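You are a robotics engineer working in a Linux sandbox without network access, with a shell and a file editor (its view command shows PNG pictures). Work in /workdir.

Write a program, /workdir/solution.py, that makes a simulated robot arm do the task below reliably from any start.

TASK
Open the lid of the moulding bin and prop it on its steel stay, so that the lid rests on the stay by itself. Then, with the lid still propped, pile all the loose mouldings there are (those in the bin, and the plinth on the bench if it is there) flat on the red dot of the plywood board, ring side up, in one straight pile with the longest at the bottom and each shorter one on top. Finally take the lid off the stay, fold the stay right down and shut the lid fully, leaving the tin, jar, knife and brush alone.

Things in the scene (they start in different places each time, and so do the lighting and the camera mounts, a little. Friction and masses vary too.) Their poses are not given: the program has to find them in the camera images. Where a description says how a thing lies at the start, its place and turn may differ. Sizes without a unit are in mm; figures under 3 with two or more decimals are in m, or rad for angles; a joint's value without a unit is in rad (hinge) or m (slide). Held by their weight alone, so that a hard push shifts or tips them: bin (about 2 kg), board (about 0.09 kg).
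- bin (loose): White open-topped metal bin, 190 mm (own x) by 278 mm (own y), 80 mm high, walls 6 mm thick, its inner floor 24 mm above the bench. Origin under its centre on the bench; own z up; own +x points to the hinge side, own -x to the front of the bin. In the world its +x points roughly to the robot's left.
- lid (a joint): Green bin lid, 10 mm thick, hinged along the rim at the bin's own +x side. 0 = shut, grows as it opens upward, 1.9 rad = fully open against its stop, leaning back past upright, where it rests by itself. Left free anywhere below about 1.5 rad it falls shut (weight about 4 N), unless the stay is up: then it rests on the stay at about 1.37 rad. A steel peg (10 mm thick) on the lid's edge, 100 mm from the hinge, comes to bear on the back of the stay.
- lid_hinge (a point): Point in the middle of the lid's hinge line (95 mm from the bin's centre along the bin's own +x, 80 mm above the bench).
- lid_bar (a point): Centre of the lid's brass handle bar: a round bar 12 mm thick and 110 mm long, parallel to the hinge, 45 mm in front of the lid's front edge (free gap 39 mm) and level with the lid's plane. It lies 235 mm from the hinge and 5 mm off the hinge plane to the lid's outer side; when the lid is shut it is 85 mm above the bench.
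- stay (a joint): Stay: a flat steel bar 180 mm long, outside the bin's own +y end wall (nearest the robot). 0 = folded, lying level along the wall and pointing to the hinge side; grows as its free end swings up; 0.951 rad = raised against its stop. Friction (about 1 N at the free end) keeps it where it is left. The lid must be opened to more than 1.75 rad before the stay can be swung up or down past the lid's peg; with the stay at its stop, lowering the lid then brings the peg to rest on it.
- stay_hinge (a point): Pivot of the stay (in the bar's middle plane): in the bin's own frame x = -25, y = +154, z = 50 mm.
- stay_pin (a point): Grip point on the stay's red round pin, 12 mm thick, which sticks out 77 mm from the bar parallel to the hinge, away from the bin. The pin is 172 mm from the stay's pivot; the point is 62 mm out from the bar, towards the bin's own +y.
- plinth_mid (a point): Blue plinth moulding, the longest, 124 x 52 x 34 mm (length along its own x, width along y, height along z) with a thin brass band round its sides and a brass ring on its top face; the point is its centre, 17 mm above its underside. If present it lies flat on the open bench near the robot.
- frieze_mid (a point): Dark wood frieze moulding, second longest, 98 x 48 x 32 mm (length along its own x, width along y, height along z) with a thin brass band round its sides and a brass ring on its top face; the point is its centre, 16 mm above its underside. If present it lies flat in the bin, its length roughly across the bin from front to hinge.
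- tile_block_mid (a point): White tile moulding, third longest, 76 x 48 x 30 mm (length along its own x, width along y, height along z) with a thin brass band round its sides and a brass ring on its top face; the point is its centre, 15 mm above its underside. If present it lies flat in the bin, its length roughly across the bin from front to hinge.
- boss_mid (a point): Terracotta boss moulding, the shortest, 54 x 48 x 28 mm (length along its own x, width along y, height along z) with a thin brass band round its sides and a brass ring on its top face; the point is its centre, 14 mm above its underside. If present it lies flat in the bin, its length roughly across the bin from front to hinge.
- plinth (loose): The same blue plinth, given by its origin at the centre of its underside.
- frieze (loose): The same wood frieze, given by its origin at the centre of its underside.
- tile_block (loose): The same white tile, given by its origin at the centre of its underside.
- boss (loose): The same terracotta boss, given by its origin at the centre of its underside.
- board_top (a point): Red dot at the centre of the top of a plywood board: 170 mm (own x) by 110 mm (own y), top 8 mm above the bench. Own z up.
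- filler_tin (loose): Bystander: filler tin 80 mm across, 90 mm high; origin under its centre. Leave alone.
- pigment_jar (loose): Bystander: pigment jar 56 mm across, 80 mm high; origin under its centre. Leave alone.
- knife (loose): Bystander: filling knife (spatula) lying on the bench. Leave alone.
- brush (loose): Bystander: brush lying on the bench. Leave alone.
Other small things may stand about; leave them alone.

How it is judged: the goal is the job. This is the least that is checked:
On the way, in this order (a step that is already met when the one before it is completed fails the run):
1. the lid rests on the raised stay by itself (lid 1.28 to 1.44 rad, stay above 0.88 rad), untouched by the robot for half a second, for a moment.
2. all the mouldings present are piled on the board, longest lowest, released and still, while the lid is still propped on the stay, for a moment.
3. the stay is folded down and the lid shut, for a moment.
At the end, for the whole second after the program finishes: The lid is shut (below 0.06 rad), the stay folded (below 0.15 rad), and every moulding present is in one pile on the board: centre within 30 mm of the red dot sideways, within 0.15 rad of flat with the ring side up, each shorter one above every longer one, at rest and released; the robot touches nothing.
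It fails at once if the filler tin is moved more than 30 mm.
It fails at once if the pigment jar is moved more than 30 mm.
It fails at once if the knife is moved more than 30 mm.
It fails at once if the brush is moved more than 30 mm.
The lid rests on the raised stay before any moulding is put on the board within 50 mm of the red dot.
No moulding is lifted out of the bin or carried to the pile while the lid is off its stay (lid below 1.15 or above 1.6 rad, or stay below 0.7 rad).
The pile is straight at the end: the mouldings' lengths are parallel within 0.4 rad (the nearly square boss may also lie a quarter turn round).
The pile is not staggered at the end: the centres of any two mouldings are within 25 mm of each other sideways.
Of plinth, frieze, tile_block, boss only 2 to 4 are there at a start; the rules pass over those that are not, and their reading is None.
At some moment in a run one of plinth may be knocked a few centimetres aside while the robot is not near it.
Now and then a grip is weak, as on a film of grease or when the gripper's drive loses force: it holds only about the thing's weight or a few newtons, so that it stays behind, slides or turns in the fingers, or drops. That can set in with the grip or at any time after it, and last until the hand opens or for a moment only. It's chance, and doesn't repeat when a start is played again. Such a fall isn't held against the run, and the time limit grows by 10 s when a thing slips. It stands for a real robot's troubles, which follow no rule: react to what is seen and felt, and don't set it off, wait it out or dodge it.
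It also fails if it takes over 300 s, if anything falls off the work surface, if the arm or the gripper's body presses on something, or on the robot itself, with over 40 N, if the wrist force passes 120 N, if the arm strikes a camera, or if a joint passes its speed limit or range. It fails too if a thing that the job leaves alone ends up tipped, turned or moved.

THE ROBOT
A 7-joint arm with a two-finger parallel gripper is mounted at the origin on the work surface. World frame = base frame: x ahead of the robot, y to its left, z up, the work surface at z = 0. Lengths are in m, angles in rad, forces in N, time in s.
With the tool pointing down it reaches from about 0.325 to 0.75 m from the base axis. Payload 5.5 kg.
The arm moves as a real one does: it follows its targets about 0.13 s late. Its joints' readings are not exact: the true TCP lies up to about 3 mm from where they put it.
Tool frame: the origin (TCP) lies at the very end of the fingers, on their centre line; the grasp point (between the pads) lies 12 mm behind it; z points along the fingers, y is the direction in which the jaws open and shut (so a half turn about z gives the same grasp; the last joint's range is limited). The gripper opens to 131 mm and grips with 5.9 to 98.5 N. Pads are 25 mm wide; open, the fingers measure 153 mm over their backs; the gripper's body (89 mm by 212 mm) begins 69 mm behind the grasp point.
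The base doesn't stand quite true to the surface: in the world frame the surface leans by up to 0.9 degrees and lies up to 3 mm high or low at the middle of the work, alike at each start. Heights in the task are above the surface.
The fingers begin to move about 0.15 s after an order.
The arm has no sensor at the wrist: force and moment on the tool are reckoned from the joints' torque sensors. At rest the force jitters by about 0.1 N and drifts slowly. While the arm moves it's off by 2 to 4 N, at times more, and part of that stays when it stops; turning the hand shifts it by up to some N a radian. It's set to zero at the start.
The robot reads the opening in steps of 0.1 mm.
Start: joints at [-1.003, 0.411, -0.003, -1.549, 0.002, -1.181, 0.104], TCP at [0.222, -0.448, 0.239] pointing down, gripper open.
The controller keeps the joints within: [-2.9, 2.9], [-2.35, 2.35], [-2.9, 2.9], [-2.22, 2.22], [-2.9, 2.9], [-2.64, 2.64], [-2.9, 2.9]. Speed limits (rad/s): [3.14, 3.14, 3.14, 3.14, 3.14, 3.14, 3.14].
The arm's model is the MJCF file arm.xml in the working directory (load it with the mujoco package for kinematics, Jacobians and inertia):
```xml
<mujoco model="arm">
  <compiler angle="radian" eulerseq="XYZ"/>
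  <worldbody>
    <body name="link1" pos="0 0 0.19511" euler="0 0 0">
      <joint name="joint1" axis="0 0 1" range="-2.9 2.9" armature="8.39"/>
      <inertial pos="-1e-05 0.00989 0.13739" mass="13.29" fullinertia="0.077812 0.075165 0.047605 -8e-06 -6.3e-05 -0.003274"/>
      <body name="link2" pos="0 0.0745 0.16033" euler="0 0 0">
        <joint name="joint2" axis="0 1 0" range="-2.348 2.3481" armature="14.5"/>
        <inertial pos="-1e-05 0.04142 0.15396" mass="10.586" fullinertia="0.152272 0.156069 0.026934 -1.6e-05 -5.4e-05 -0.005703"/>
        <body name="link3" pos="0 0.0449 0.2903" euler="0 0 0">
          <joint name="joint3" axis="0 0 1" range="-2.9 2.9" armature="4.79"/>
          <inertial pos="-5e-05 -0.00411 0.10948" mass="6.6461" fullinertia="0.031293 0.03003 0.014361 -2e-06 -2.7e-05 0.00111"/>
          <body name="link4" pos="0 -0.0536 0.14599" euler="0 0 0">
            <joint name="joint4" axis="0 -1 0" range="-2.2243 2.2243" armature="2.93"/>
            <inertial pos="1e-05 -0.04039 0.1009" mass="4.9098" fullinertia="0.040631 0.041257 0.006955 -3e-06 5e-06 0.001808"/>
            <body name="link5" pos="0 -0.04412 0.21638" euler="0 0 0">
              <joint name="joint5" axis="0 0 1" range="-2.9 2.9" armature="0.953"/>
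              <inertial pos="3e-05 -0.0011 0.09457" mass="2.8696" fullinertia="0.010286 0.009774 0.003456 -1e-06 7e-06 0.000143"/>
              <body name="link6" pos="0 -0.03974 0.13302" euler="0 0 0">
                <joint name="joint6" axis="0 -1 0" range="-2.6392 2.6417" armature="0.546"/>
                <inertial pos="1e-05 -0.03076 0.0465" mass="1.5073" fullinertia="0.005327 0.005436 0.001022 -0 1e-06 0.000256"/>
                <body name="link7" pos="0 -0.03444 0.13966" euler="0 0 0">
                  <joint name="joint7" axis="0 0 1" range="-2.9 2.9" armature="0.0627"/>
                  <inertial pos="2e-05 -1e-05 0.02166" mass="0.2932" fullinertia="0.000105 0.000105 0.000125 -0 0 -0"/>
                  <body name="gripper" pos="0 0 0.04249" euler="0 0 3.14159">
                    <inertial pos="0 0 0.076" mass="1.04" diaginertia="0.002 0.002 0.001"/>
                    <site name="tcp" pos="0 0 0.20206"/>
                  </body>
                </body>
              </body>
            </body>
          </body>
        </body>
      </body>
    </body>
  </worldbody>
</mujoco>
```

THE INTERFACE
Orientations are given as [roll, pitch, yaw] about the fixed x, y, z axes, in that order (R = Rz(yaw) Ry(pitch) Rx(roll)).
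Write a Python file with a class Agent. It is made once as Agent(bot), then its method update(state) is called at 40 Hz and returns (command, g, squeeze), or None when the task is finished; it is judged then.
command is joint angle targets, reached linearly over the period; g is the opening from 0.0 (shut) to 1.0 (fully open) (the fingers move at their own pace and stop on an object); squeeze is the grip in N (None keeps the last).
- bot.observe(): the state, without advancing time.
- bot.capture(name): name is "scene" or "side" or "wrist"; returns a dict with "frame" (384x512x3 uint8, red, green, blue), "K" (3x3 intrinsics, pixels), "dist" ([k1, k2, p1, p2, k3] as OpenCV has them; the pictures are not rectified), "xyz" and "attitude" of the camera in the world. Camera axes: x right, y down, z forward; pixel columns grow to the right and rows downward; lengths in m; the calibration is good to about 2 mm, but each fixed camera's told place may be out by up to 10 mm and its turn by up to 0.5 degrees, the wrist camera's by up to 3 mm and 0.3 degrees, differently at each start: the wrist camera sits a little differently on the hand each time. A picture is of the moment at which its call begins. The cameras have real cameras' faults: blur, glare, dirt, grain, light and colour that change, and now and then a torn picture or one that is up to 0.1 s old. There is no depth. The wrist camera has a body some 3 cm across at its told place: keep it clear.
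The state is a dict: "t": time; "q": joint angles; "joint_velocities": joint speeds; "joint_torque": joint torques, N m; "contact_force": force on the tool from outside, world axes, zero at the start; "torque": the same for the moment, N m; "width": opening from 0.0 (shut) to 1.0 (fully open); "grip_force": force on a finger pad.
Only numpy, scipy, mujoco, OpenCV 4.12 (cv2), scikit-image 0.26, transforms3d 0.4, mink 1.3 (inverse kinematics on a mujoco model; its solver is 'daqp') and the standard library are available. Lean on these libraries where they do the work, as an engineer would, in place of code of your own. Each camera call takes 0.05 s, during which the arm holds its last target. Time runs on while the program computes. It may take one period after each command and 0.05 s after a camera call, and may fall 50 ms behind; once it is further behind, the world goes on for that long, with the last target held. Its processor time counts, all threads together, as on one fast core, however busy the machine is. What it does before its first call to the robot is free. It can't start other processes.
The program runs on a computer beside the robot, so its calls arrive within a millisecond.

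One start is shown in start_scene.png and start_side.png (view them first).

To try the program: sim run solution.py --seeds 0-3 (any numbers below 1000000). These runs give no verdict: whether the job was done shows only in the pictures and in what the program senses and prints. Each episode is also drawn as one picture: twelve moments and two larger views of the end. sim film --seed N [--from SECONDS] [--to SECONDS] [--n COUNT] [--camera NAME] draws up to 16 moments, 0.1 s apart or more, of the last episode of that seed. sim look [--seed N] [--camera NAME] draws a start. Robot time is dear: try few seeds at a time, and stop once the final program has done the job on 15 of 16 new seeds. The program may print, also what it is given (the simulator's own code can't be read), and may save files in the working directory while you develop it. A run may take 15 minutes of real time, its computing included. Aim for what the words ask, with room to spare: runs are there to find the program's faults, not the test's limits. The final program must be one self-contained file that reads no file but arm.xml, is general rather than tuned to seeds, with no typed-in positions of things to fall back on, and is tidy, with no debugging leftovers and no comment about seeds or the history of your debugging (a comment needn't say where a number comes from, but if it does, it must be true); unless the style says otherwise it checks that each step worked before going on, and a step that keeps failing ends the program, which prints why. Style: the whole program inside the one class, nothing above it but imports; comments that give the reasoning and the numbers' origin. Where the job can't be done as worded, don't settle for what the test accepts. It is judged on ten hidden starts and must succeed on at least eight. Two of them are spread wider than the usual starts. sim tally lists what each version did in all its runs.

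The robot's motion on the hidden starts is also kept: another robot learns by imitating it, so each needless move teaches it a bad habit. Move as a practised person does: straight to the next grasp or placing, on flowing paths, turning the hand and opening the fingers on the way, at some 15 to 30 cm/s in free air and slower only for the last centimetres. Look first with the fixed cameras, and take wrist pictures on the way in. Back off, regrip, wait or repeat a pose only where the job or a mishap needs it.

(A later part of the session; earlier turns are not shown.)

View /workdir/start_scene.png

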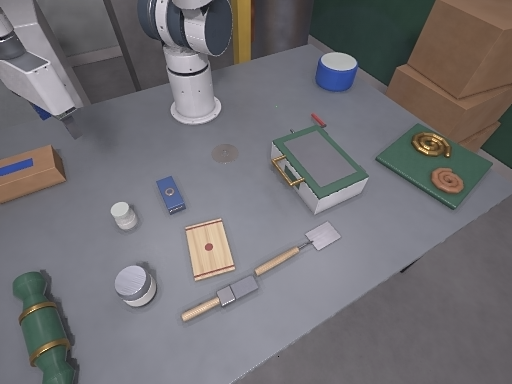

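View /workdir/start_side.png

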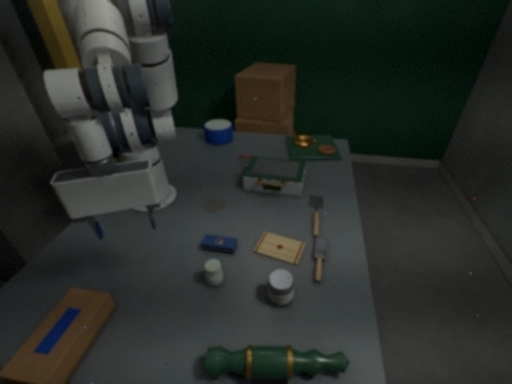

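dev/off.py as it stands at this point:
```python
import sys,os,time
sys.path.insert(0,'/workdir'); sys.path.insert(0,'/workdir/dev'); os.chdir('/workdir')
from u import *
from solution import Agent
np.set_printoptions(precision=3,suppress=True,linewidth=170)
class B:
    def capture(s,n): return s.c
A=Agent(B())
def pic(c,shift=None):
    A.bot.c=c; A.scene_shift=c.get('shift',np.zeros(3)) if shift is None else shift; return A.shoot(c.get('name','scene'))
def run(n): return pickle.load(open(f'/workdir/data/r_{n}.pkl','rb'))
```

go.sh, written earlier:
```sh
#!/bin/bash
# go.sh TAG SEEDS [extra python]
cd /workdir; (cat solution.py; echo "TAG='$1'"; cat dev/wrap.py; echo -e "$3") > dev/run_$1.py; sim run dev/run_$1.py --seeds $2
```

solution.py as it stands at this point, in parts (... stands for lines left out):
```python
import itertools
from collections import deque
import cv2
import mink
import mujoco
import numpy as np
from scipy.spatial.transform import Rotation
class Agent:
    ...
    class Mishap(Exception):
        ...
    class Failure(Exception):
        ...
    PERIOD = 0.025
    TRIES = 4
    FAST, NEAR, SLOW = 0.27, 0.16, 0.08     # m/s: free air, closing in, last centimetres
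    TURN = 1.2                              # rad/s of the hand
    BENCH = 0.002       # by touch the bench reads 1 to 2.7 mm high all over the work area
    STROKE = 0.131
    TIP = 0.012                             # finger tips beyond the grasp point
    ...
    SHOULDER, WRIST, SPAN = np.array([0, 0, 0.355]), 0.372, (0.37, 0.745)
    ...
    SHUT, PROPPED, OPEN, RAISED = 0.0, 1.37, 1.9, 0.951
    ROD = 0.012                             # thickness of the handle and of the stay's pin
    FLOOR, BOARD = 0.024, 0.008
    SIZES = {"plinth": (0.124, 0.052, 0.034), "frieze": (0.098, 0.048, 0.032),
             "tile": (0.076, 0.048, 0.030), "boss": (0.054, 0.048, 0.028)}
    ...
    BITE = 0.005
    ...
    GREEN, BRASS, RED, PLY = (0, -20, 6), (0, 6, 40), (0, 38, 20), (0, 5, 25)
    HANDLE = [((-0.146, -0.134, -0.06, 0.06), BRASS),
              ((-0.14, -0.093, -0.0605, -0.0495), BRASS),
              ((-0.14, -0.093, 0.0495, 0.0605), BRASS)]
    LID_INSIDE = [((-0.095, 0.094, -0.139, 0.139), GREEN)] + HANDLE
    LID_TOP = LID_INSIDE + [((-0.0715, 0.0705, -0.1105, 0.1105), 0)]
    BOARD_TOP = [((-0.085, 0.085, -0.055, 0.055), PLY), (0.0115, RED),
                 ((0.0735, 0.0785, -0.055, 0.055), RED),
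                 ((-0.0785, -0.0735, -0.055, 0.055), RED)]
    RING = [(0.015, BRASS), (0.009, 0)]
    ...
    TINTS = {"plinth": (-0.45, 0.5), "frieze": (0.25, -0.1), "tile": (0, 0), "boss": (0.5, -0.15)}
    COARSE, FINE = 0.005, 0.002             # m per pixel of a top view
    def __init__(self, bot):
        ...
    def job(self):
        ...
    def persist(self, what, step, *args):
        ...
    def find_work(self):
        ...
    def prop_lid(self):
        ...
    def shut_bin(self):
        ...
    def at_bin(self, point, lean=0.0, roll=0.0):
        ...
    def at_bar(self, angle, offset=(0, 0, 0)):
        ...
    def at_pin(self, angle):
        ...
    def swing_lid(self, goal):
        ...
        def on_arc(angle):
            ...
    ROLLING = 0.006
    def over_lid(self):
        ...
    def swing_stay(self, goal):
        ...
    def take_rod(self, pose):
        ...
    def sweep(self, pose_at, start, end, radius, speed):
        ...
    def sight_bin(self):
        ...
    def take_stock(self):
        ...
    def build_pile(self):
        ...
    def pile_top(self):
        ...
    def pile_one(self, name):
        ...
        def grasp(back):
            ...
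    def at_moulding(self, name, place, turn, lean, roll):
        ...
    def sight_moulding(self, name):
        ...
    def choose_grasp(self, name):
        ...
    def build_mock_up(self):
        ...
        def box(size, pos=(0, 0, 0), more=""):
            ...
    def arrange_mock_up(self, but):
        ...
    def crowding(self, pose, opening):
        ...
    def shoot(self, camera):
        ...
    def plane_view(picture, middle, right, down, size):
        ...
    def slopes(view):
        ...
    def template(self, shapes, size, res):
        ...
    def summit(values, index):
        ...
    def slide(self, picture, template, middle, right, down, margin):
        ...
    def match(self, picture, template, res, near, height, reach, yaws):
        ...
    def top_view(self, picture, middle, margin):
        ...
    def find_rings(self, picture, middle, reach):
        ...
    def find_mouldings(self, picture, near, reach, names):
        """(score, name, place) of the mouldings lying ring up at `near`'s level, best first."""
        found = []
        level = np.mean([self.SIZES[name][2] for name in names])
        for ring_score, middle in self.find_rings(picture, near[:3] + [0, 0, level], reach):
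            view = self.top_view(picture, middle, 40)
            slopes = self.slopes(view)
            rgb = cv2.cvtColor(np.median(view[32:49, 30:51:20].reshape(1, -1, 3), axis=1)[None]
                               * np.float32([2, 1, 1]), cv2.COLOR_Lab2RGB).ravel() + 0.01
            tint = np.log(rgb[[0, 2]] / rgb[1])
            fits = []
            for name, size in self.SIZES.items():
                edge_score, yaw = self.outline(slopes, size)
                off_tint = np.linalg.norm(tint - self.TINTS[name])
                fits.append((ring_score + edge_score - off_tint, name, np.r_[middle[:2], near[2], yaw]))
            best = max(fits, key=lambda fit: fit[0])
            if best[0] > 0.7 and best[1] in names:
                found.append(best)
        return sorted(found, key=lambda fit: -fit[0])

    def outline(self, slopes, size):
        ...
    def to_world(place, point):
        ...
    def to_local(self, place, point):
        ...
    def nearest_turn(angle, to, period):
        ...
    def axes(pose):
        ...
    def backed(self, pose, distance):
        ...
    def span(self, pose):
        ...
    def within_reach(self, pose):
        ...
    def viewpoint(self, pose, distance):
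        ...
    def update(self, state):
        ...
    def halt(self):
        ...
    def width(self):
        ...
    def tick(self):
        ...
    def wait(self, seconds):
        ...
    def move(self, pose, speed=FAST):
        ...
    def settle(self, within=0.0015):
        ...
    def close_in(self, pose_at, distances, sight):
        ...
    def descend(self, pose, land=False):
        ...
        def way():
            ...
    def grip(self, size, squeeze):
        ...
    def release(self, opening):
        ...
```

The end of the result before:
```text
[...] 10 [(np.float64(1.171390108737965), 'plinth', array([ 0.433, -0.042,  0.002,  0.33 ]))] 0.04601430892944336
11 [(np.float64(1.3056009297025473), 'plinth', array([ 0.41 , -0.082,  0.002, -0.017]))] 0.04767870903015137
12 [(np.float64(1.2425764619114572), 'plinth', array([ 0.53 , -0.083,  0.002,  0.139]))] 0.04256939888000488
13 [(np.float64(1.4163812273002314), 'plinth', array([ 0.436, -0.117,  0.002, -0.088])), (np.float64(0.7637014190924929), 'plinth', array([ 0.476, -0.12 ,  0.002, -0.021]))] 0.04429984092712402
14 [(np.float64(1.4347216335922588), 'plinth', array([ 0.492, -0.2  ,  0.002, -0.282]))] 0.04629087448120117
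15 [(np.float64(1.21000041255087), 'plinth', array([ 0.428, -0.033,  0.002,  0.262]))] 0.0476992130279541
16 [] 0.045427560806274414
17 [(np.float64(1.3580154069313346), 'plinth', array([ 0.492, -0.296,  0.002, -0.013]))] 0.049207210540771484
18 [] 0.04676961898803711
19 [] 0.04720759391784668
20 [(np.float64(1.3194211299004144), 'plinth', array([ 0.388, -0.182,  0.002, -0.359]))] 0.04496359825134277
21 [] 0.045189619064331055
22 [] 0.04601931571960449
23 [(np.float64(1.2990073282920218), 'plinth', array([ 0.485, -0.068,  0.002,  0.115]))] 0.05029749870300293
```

```bash
cd /workdir; python - <<'E'
s=open('solution.py').read()
s=s.replace("""                off_tint = np.linalg.norm(tint - self.TINTS[name])
""","""                # Glare washes a colour out but keeps its hue.
                off_tint = min(np.linalg.norm(tint - share * np.array(self.TINTS[name]))
                               for share in (0.4, 0.7, 1))
""").replace("best[0] > 0.7 and","best[0] > 0.9 and")
open('solution.py','w').write(s)
E
dev/go.sh a 0,1,6,14
```

```text
seed 0: ran (15.75 s, 0.33 s of it while the program computed)
  peaks (forces smoothed over 0.04 s; joint_speed as a share of its limit): {'wrist_N': 15.11, 'joint_speed': 0.41}
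  printed:
    10.2 s, raising the stay: the jaws stopped at 0 mm
    11.6 s, raising the stay: the jaws stopped at 0 mm
    13.0 s, raising the stay: the jaws stopped at 0 mm
    14.4 s, raising the stay: the jaws stopped at 0 mm
    Stopped: raising the stay failed 4 times
    log a 0
seed 1: ran (48.91 s, 0.33 s of it while the program computed)
  peaks (forces smoothed over 0.04 s; joint_speed as a share of its limit): {'wrist_N': 20.42, 'joint_speed': 0.48}
  printed:
    {'plinth': array([-0.356,  0.061,  0.   ]), 'tile': array([-0.026,  0.083,  0.024]), 'boss': array([-0.026, -0.   ,  0.024])}
    Done: plinth, tile, boss piled and the bin shut.
    log a 1
seed 6: ran (16.32 s, 0.34 s of it while the program computed)
  peaks (forces smoothed over 0.04 s; joint_speed as a share of its limit): {'wrist_N': 14.73, 'joint_speed': 0.24}
  printed:
    10.8 s, raising the stay: the jaws stopped at 0 mm
    12.2 s, raising the stay: the jaws stopped at 0 mm
    13.6 s, raising the stay: the jaws stopped at 0 mm
    15.0 s, raising the stay: the jaws stopped at 0 mm
    Stopped: raising the stay failed 4 times
    log a 6
seed 14: ran (16.02 s, 0.34 s of it while the program computed)
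  peaks (forces smoothed over 0.04 s; joint_speed as a share of its limit): {'wrist_N': 15.04, 'joint_speed': 0.31}
  printed:
    10.5 s, raising the stay: the jaws stopped at 0 mm
    11.9 s, raising the stay: the jaws stopped at 0 mm
    13.3 s, raising the stay: the jaws stopped at 0 mm
    14.7 s, raising the stay: the jaws stopped at 0 mm
    Stopped: raising the stay failed 4 times
    log a 14
seed 0 drawn, picture: /workdir/pics/film_33_0.png
seed 1 drawn, picture: /workdir/pics/film_33_1.png
seed 6 drawn, picture: /workdir/pics/film_33_6.png
seed 14 drawn, picture: /workdir/pics/film_33_14.png
4 run
```

```bash
cd /workdir; cat > dev/tr.py <<'E'
from off import *
log,pics=run(sys.argv[1]); a,b=float(sys.argv[2]),float(sys.argv[3]); st=int(sys.argv[4]) if len(sys.argv)>4 else 4
for l in [l for l in log if a<=l['t']<=b][::st]: print('%.2f'%l['t'],A.to_local(l['bin'],l['hand'][:3]),l['hand'][3:].round(2),((l['hand']-l['cmd'])[:3]*1000).round(0),l['contact_force'].round(1),'%.1f %.1f'%(l['width']*131,l['grip_force']))
E
python dev/tr.py a_0 3 11; python dev/tr.py a_1 4 7.5
```

View /workdir/pics/film_33_0.png

View /workdir/pics/film_33_1.png

```text
3.00 [-0.139  0.003  0.199] [ 0.04 -0.    0.  ] [ 0.  1. 24.] [-6.1 -2.5 -1. ] 40.0 0.0
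3.10 [-0.136  0.002  0.184] [ 0.04 -0.    0.  ] [-0.  1. 24.] [-6.5 -1.9  0.1] 40.0 0.0
3.25 [-0.136  0.002  0.165] [ 0.05 -0.    0.  ] [-1.  2. 20.] [-7.1 -2.2  1.1] 40.0 0.0
3.35 [-0.137 -0.     0.153] [ 0.05 -0.    0.  ] [ 1.  2. 23.] [-7.  -3.2  0.7] 40.0 0.0
3.45 [-0.136 -0.     0.137] [ 0.05 -0.    0.  ] [ 0.  3. 22.] [-7.9 -1.5  1.4] 40.0 0.0
3.55 [-0.137 -0.     0.121] [ 0.05 -0.    0.  ] [ 0.  3. 20.] [-7.9 -1.5 -0.8] 40.0 0.0
3.65 [-0.137 -0.001  0.107] [ 0.05 -0.    0.  ] [ 0.  3. 16.] [-7.  -1.3 -0.9] 40.0 0.0
3.75 [-0.138 -0.     0.095] [0.05 0.   0.  ] [ 0.  2. 12.] [-7.5 -1.3 -2.1] 40.0 0.0
3.85 [-0.139 -0.     0.087] [0.05 0.   0.  ] [0. 1. 9.] [-7.8 -3.1  0.7] 40.0 0.0
3.95 [-0.139 -0.     0.08 ] [0.05 0.   0.  ] [0. 1. 4.] [-8.  -1.8 -0.2] 40.0 0.0
4.05 [-0.139 -0.     0.077] [0.05 0.   0.  ] [0. 1. 1.] [-7.5 -0.4 -0.4] 40.0 0.0
4.15 [-0.139 -0.     0.076] [ 0.05 -0.    0.  ] [0. 1. 0.] [-7.  -0.5  0.2] 40.0 0.0
4.25 [-0.139 -0.001  0.076] [ 0.05 -0.    0.  ] [1. 1. 0.] [-6.5 -0.6  0.2] 25.5 0.0
4.35 [-0.139 -0.     0.076] [ 0.05 -0.    0.  ] [0. 1. 0.] [-7.8 -0.  -0.8] 11.7 10.0
4.45 [-0.139 -0.     0.076] [ 0.05 -0.    0.  ] [ 0.  1. -1.] [-7.8  0.4 -0.7] 11.7 10.0
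4.55 [-0.139 -0.     0.076] [ 0.05 -0.    0.  ] [ 0.  0. -8.] [-7.7  0.4 -0.2] 11.7 10.0
4.65 [-0.139  0.001  0.077] [0.05 0.   0.  ] [ -1.  -1. -23.] [-1.4 -2.4 -4. ] 11.7 10.0
4.75 [-0.139  0.006  0.086] [0.05 0.02 0.  ] [ -6.  -4. -33.] [-6.1 -1.2 -7.1] 11.8 10.1
4.85 [-0.137  0.004  0.106] [0.05 0.01 0.  ] [ -4.  -8. -33.] [-7.4 -0.7 -4.6] 11.7 10.0
4.95 [-0.134  0.003  0.127] [0.05 0.01 0.  ] [ -3. -10. -32.] [-7.5  0.9 -5.5] 11.5 10.0
5.05 [-0.128  0.003  0.146] [0.05 0.01 0.  ] [ -3. -13. -31.] [-6.6  1.6 -5.2] 11.4 10.1
5.15 [-0.121  0.003  0.165] [0.05 0.01 0.  ] [ -2. -15. -30.] [-8.4  1.2 -4.5] 11.2 10.3
5.25 [-0.112  0.003  0.183] [0.05 0.01 0.  ] [ -2. -17. -29.] [-7.  -0.2 -6.5] 11.1 10.5
5.35 [-0.102  0.002  0.201] [0.05 0.01 0.  ] [ -2. -19. -27.] [-6.4  1.3 -5.1] 10.9 10.3
5.45 [-0.09   0.002  0.218] [0.05 0.01 0.  ] [ -1. -21. -26.] [-6.3  0.9 -5.9] 10.9 10.2
5.55 [-0.077  0.002  0.233] [0.05 0.01 0.  ] [ -1. -23. -24.] [-5.8  3.1 -7.1] 10.9 10.3
5.65 [-0.063  0.002  0.247] [0.05 0.01 0.  ] [ -1. -24. -22.] [-6.6  0.9 -7.6] 10.9 10.3
5.75 [-0.047  0.002  0.26 ] [0.05 0.01 0.  ] [ -1. -26. -21.] [-6.   2.1 -8.5] 10.9 10.4
5.85 [-0.031  0.002  0.272] [0.05 0.01 0.  ] [ -1. -27. -19.] [-6.   0.9 -9.7] 10.9 10.4
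5.95 [-0.013  0.002  0.282] [0.05 0.01 0.  ] [ -1. -28. -16.] [ -7.   -0.  -11.7] 11.1 10.5
6.05 [0.006 0.001 0.292] [0.05 0.01 0.  ] [ -0. -28. -13.] [ -7.9   0.5 -13.4] 11.2 10.5
6.15 [0.025 0.001 0.302] [0.05 0.   0.  ] [  0. -28.  -8.] [ -5.8   0.6 -13.5] 11.5 10.0
6.25 [0.044 0.001 0.31 ] [ 0.05 -0.    0.  ] [  1. -29.  -3.] [ -7.6  -1.2 -13.6] 11.7 10.0
6.35 [0.064 0.001 0.314] [ 0.05 -0.    0.  ] [  1. -29.  -0.] [ -5.7  -2.8 -14.3] 11.7 10.0
6.45 [0.083 0.001 0.316] [ 0.05 -0.    0.  ] [  1. -30.   2.] [ -6.8  -3.4 -14.9] 11.7 10.0
6.55 [0.103 0.001 0.317] [ 0.05 -0.    0.  ] [  0. -30.   4.] [ -8.   -4.6 -15.5] 11.7 10.0
6.65 [0.121 0.001 0.316] [ 0.05 -0.   -0.  ] [  1. -30.   6.] [ -6.4  -6.3 -15.6] 11.7 10.0
6.75 [0.141 0.    0.313] [ 0.05 -0.   -0.  ] [  1. -23.   6.] [ -7.5  -5.6 -14.6] 11.7 10.0
6.85 [0.158 0.001 0.308] [ 0.05  0.   -0.  ] [ -0. -11.   2.] [ -6.6  -3.4 -15.5] 11.7 10.0
6.95 [0.167 0.001 0.305] [ 0.05  0.   -0.  ] [-1. -2. -0.] [-8.3 -3.5 -8.2] 11.7 10.0
7.05 [ 0.169 -0.001  0.307] [ 0.05 -0.    0.  ] [ 1. -0.  2.] [-8.  -2.5 -7. ] 11.7 10.0
7.15 [ 0.169 -0.001  0.307] [ 0.05 -0.    0.  ] [ 1. -0.  2.] [-8.1 -2.8 -0.9] 13.3 0.0
7.25 [ 0.169 -0.001  0.307] [ 0.05 -0.    0.  ] [ 2. -0.  1.] [-6.5 -1.7 -2.2] 31.5 0.3
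7.35 [ 0.169 -0.001  0.307] [ 0.05 -0.    0.  ] [ 9.  0. -4.] [-6.7 -2.  -1.7] 42.4 0.2
7.45 [0.168 0.003 0.306] [ 0.05  0.   -0.  ] [ 20.   0. -17.] [-3.6 -3.3 -3.6] 43.8 0.2
7.55 [0.168 0.016 0.313] [ 0.05  0.01 -0.  ] [ 27.   0. -22.] [-5.6 -0.7 -2.6] 43.9 0.1
7.65 [0.168 0.034 0.328] [ 0.05  0.   -0.01] [ 31.   2. -11.] [-5.6 -3.   0. ] 44.1 0.0
7.75 [0.166 0.055 0.336] [ 0.04 -0.01 -0.03] [35.  4.  3.] [-4.3 -2.8  0.5] 44.1 0.0
7.85 [0.165 0.079 0.335] [ 0.04 -0.04 -0.06] [36.  5.  9.] [-4.4 -2.1  0.1] 44.1 0.0
7.95 [0.162 0.104 0.33 ] [ 0.04 -0.07 -0.11] [35.  6. 11.] [-7.6 -1.6  0. ] 44.1 0.0
8.05 [0.159 0.129 0.323] [ 0.04 -0.1  -0.15] [35.  6. 12.] [-5.4 -1.5 -1.4] 44.1 0.0
8.15 [0.156 0.154 0.316] [ 0.04 -0.13 -0.2 ] [33.  5. 14.] [-5.9 -3.  -1.7] 44.1 0.0
8.25 [0.153 0.178 0.309] [ 0.04 -0.16 -0.25] [25.  3. 22.] [-7.6 -3.2 -1. ] 44.1 0.0
8.35 [0.152 0.195 0.297] [ 0.05 -0.19 -0.28] [13.  1. 33.] [-7.2 -3.2 -2. ] 44.1 0.0
8.45 [0.152 0.205 0.278] [ 0.05 -0.2  -0.29] [ 6. -0. 41.] [-7.1 -1.8 -1.3] 44.1 0.0
8.55 [0.153 0.208 0.254] [ 0.04 -0.21 -0.29] [ 5. -0. 44.] [-7.5 -1.5 -1.4] 44.1 0.0
8.65 [0.153 0.21  0.228] [ 0.04 -0.21 -0.29] [ 6. -1. 44.] [-6.6 -2.9 -0.9] 44.1 0.0
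8.75 [0.155 0.212 0.201] [ 0.04 -0.21 -0.29] [ 6. -1. 44.] [-5.7 -1.8 -2.8] 44.1 0.0
8.85 [0.156 0.214 0.175] [ 0.04 -0.21 -0.29] [ 7. -1. 44.] [-6.6 -2.4 -1.3] 44.1 0.0
8.95 [0.157 0.215 0.148] [ 0.04 -0.21 -0.29] [ 6.  0. 43.] [-7.9 -4.3 -1.8] 44.1 0.0
9.05 [0.159 0.217 0.122] [ 0.04 -0.21 -0.29] [ 5.  3. 37.] [-7.8 -2.6 -3.4] 44.1 0.0
9.15 [0.159 0.219 0.099] [ 0.04 -0.21 -0.3 ] [ 2.  5. 27.] [-5.9 -1.6 -2.2] 44.1 0.0
9.25 [0.158 0.218 0.082] [ 0.05 -0.21 -0.3 ] [-0.  7. 19.] [-6.7 -2.5 -2.1] 44.1 0.0
9.35 [0.155 0.217 0.071] [ 0.05 -0.21 -0.3 ] [ 0.  6. 15.] [-5.  -2.5 -1.1] 44.1 0.8
9.45 [0.152 0.216 0.063] [ 0.05 -0.21 -0.3 ] [ 1.  4. 11.] [-7.2 -3.4 -0.7] 43.9 0.6
9.55 [0.149 0.215 0.056] [ 0.05 -0.2  -0.3 ] [1. 2. 6.] [-7.2 -2.7 -2.5] 44.1 0.0
9.65 [0.147 0.215 0.052] [ 0.05 -0.2  -0.3 ] [ 1. -0.  2.] [-7.4 -4.1 -1.9] 44.1 0.0
9.75 [0.147 0.215 0.051] [ 0.05 -0.2  -0.3 ] [ 1. -0.  1.] [-6.7 -4.6 -2. ] 44.1 0.0
9.85 [0.147 0.215 0.051] [ 0.05 -0.2  -0.3 ] [1. 0. 1.] [-6.1 -4.  -1.1] 39.0 0.0
9.95 [0.147 0.216 0.051] [ 0.05 -0.2  -0.3 ] [0. 0. 1.] [-6.5 -4.5 -0.4] 18.6 0.0
10.05 [0.147 0.216 0.05 ] [ 0.05 -0.2  -0.3 ] [0. 0. 0.] [-7.1 -4.2 -0.9] 2.7 0.0
10.15 [0.147 0.216 0.05 ] [ 0.05 -0.2  -0.3 ] [0. 0. 0.] [-6.3 -3.6 -0.5] 0.4 0.0
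10.25 [0.147 0.216 0.05 ] [ 0.05 -0.2  -0.3 ] [ 0. -0. -1.] [-6.4 -3.9 -0.8] 0.4 0.0
10.35 [0.147 0.216 0.05 ] [ 0.05 -0.2  -0.3 ] [ 2. -3. -9.] [-6.4 -4.  -0.6] 2.1 0.0
10.45 [0.143 0.219 0.052] [ 0.05 -0.19 -0.31] [  2. -11. -20.] [-6.7 -2.6 -5.5] 20.4 0.0
10.55 [0.147 0.221 0.064] [ 0.05 -0.19 -0.31] [  1.  -8. -12.] [-7.1 -2.3 -1.9] 39.7 0.0
10.65 [0.154 0.221 0.073] [ 0.05 -0.2  -0.3 ] [-1.  1.  4.] [-6.  -3.4 -0.9] 43.5 0.0
10.75 [0.154 0.221 0.073] [ 0.05 -0.2  -0.3 ] [-3.  3. 11.] [-8.4 -5.1 -2.3] 43.9 0.0
10.85 [0.155 0.218 0.067] [ 0.05 -0.2  -0.29] [-1.  7. 12.] [-7.4 -1.8  1.7] 43.9 1.0
10.95 [0.151 0.217 0.059] [ 0.05 -0.2  -0.3 ] [-1.  4.  7.] [-6.  -2.1 -3.7] 44.1 0.0
4.01 [-0.139 -0.     0.087] [ 0.07 -0.    0.  ] [0. 1. 9.] [ 1.   5.3 -0.1] 40.0 0.0
4.11 [-0.139 -0.     0.08 ] [0.07 0.   0.  ] [0. 1. 4.] [ 3.3  6.4 -1.5] 40.0 0.0
4.21 [-0.139 -0.     0.077] [0.07 0.   0.  ] [0. 1. 1.] [ 2.   4.6 -0.8] 40.0 0.0
4.31 [-0.14  -0.     0.076] [ 0.07 -0.    0.  ] [0. 1. 0.] [ 1.6  5.4 -0.1] 40.0 0.0
4.41 [-0.139 -0.001  0.076] [ 0.07 -0.    0.  ] [0. 1. 0.] [ 0.7  5.6 -0.3] 25.5 0.0
4.51 [-0.141 -0.     0.076] [ 0.07 -0.   -0.  ] [ 0. -1.  0.] [1.5 6.1 0.5] 11.7 10.0
4.61 [-0.14  -0.     0.076] [ 0.08 -0.   -0.  ] [ 0.  0. -1.] [1.5 5.8 2.2] 11.7 10.0
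4.71 [-0.14  -0.     0.076] [ 0.08 -0.   -0.  ] [ 0. -0. -7.] [1.4 4.8 1.2] 11.7 10.0
4.81 [-0.14   0.001  0.077] [ 0.08  0.   -0.  ] [ -1.  -2. -23.] [ 8.7  4.8 -2.2] 11.7 10.0
4.91 [-0.139  0.006  0.086] [ 0.08  0.02 -0.  ] [ -5.  -4. -33.] [ 0.9  3.3 -5.8] 11.7 10.1
5.01 [-0.136  0.004  0.106] [ 0.08  0.01 -0.  ] [ -3.  -7. -33.] [ 2.1  3.9 -2.9] 11.7 10.0
5.11 [-0.133  0.003  0.127] [ 0.08  0.01 -0.  ] [ -2.  -9. -32.] [ 0.4  4.  -1.2] 11.7 10.0
5.21 [-0.127  0.003  0.146] [ 0.08  0.01 -0.  ] [ -2. -12. -31.] [ 1.9  3.1 -2.1] 11.7 10.0
5.31 [-0.12   0.003  0.166] [ 0.08  0.01 -0.  ] [ -2. -14. -29.] [ 1.4  3.1 -1.3] 11.7 10.0
5.41 [-0.111  0.003  0.184] [ 0.08  0.01 -0.  ] [ -1. -17. -28.] [ 0.6  0.4 -0.4] 11.7 10.0
5.51 [-0.101  0.002  0.202] [ 0.08  0.01 -0.  ] [ -1. -19. -27.] [ 1.3  1.2 -0.4] 11.7 10.0
5.61 [-0.09   0.002  0.219] [ 0.08  0.01 -0.  ] [ -1. -21. -25.] [ 1.1  0.8 -0.5] 11.7 10.0
5.71 [-0.077  0.002  0.234] [ 0.08  0.01 -0.  ] [ -0. -23. -23.] [ 2.  -0.9  0.3] 11.7 10.0
5.81 [-0.063  0.002  0.249] [ 0.08  0.01 -0.  ] [ -0. -24. -21.] [ 1.4 -1.2  1.1] 11.7 10.0
5.91 [-0.047  0.002  0.262] [ 0.08  0.01 -0.  ] [  0. -26. -19.] [2.  0.9 3.7] 11.7 10.0
6.01 [-0.031  0.002  0.274] [ 0.08  0.   -0.  ] [  1. -27. -16.] [ 1.8 -0.9  4.3] 11.7 10.0
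6.11 [-0.013  0.001  0.285] [ 0.08  0.   -0.  ] [  1. -28. -14.] [0.7 1.6 0.4] 11.7 10.0
6.21 [0.007 0.001 0.295] [0.08 0.   0.  ] [  1. -27. -10.] [ 1.9  7.7 -8.6] 11.7 10.0
6.31 [0.026 0.001 0.303] [ 0.08 -0.    0.  ] [  1. -27.  -7.] [  2.7   6.3 -10.3] 11.7 10.0
6.41 [0.045 0.001 0.309] [ 0.08 -0.    0.  ] [  1. -28.  -5.] [ 3.6  6.1 -8. ] 11.7 10.0
6.51 [0.064 0.001 0.313] [ 0.08 -0.   -0.  ] [  1. -29.  -2.] [ 4.   4.3 -6.9] 11.7 10.0
6.61 [0.084 0.001 0.315] [ 0.08 -0.   -0.  ] [  1. -29.   0.] [ 3.1  3.9 -6.3] 11.7 10.0
6.71 [0.103 0.001 0.316] [ 0.08 -0.   -0.  ] [  1. -29.   3.] [ 1.5  4.5 -4. ] 11.7 10.0
6.81 [0.123 0.001 0.315] [ 0.08 -0.   -0.  ] [  1. -28.   5.] [ 3.5  5.1 -0.1] 11.7 10.0
6.91 [0.143 0.001 0.312] [ 0.08 -0.    0.  ] [  0. -21.   6.] [ 1.5  4.2 -0.2] 11.7 10.0
7.01 [0.16  0.002 0.308] [ 0.08 -0.01  0.  ] [-2. -9.  3.] [3.3 5.1 1.3] 11.7 10.0
7.11 [0.168 0.002 0.305] [ 0.08 -0.01  0.  ] [-2. -1.  0.] [1.2 5.7 1. ] 11.7 10.0
7.21 [0.169 0.002 0.305] [ 0.08 -0.01 -0.  ] [-2. -0. -0.] [-2.7  4.3  1.3] 11.7 10.0
7.31 [0.168 0.001 0.305] [ 0.07 -0.01 -0.  ] [-1. -1.  0.] [-1.8  4.2 -0.4] 11.7 10.0
7.41 [0.168 0.001 0.305] [ 0.07 -0.01 -0.  ] [-1. -1. -0.] [-2.2  3.9  0. ] 11.7 10.0
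```

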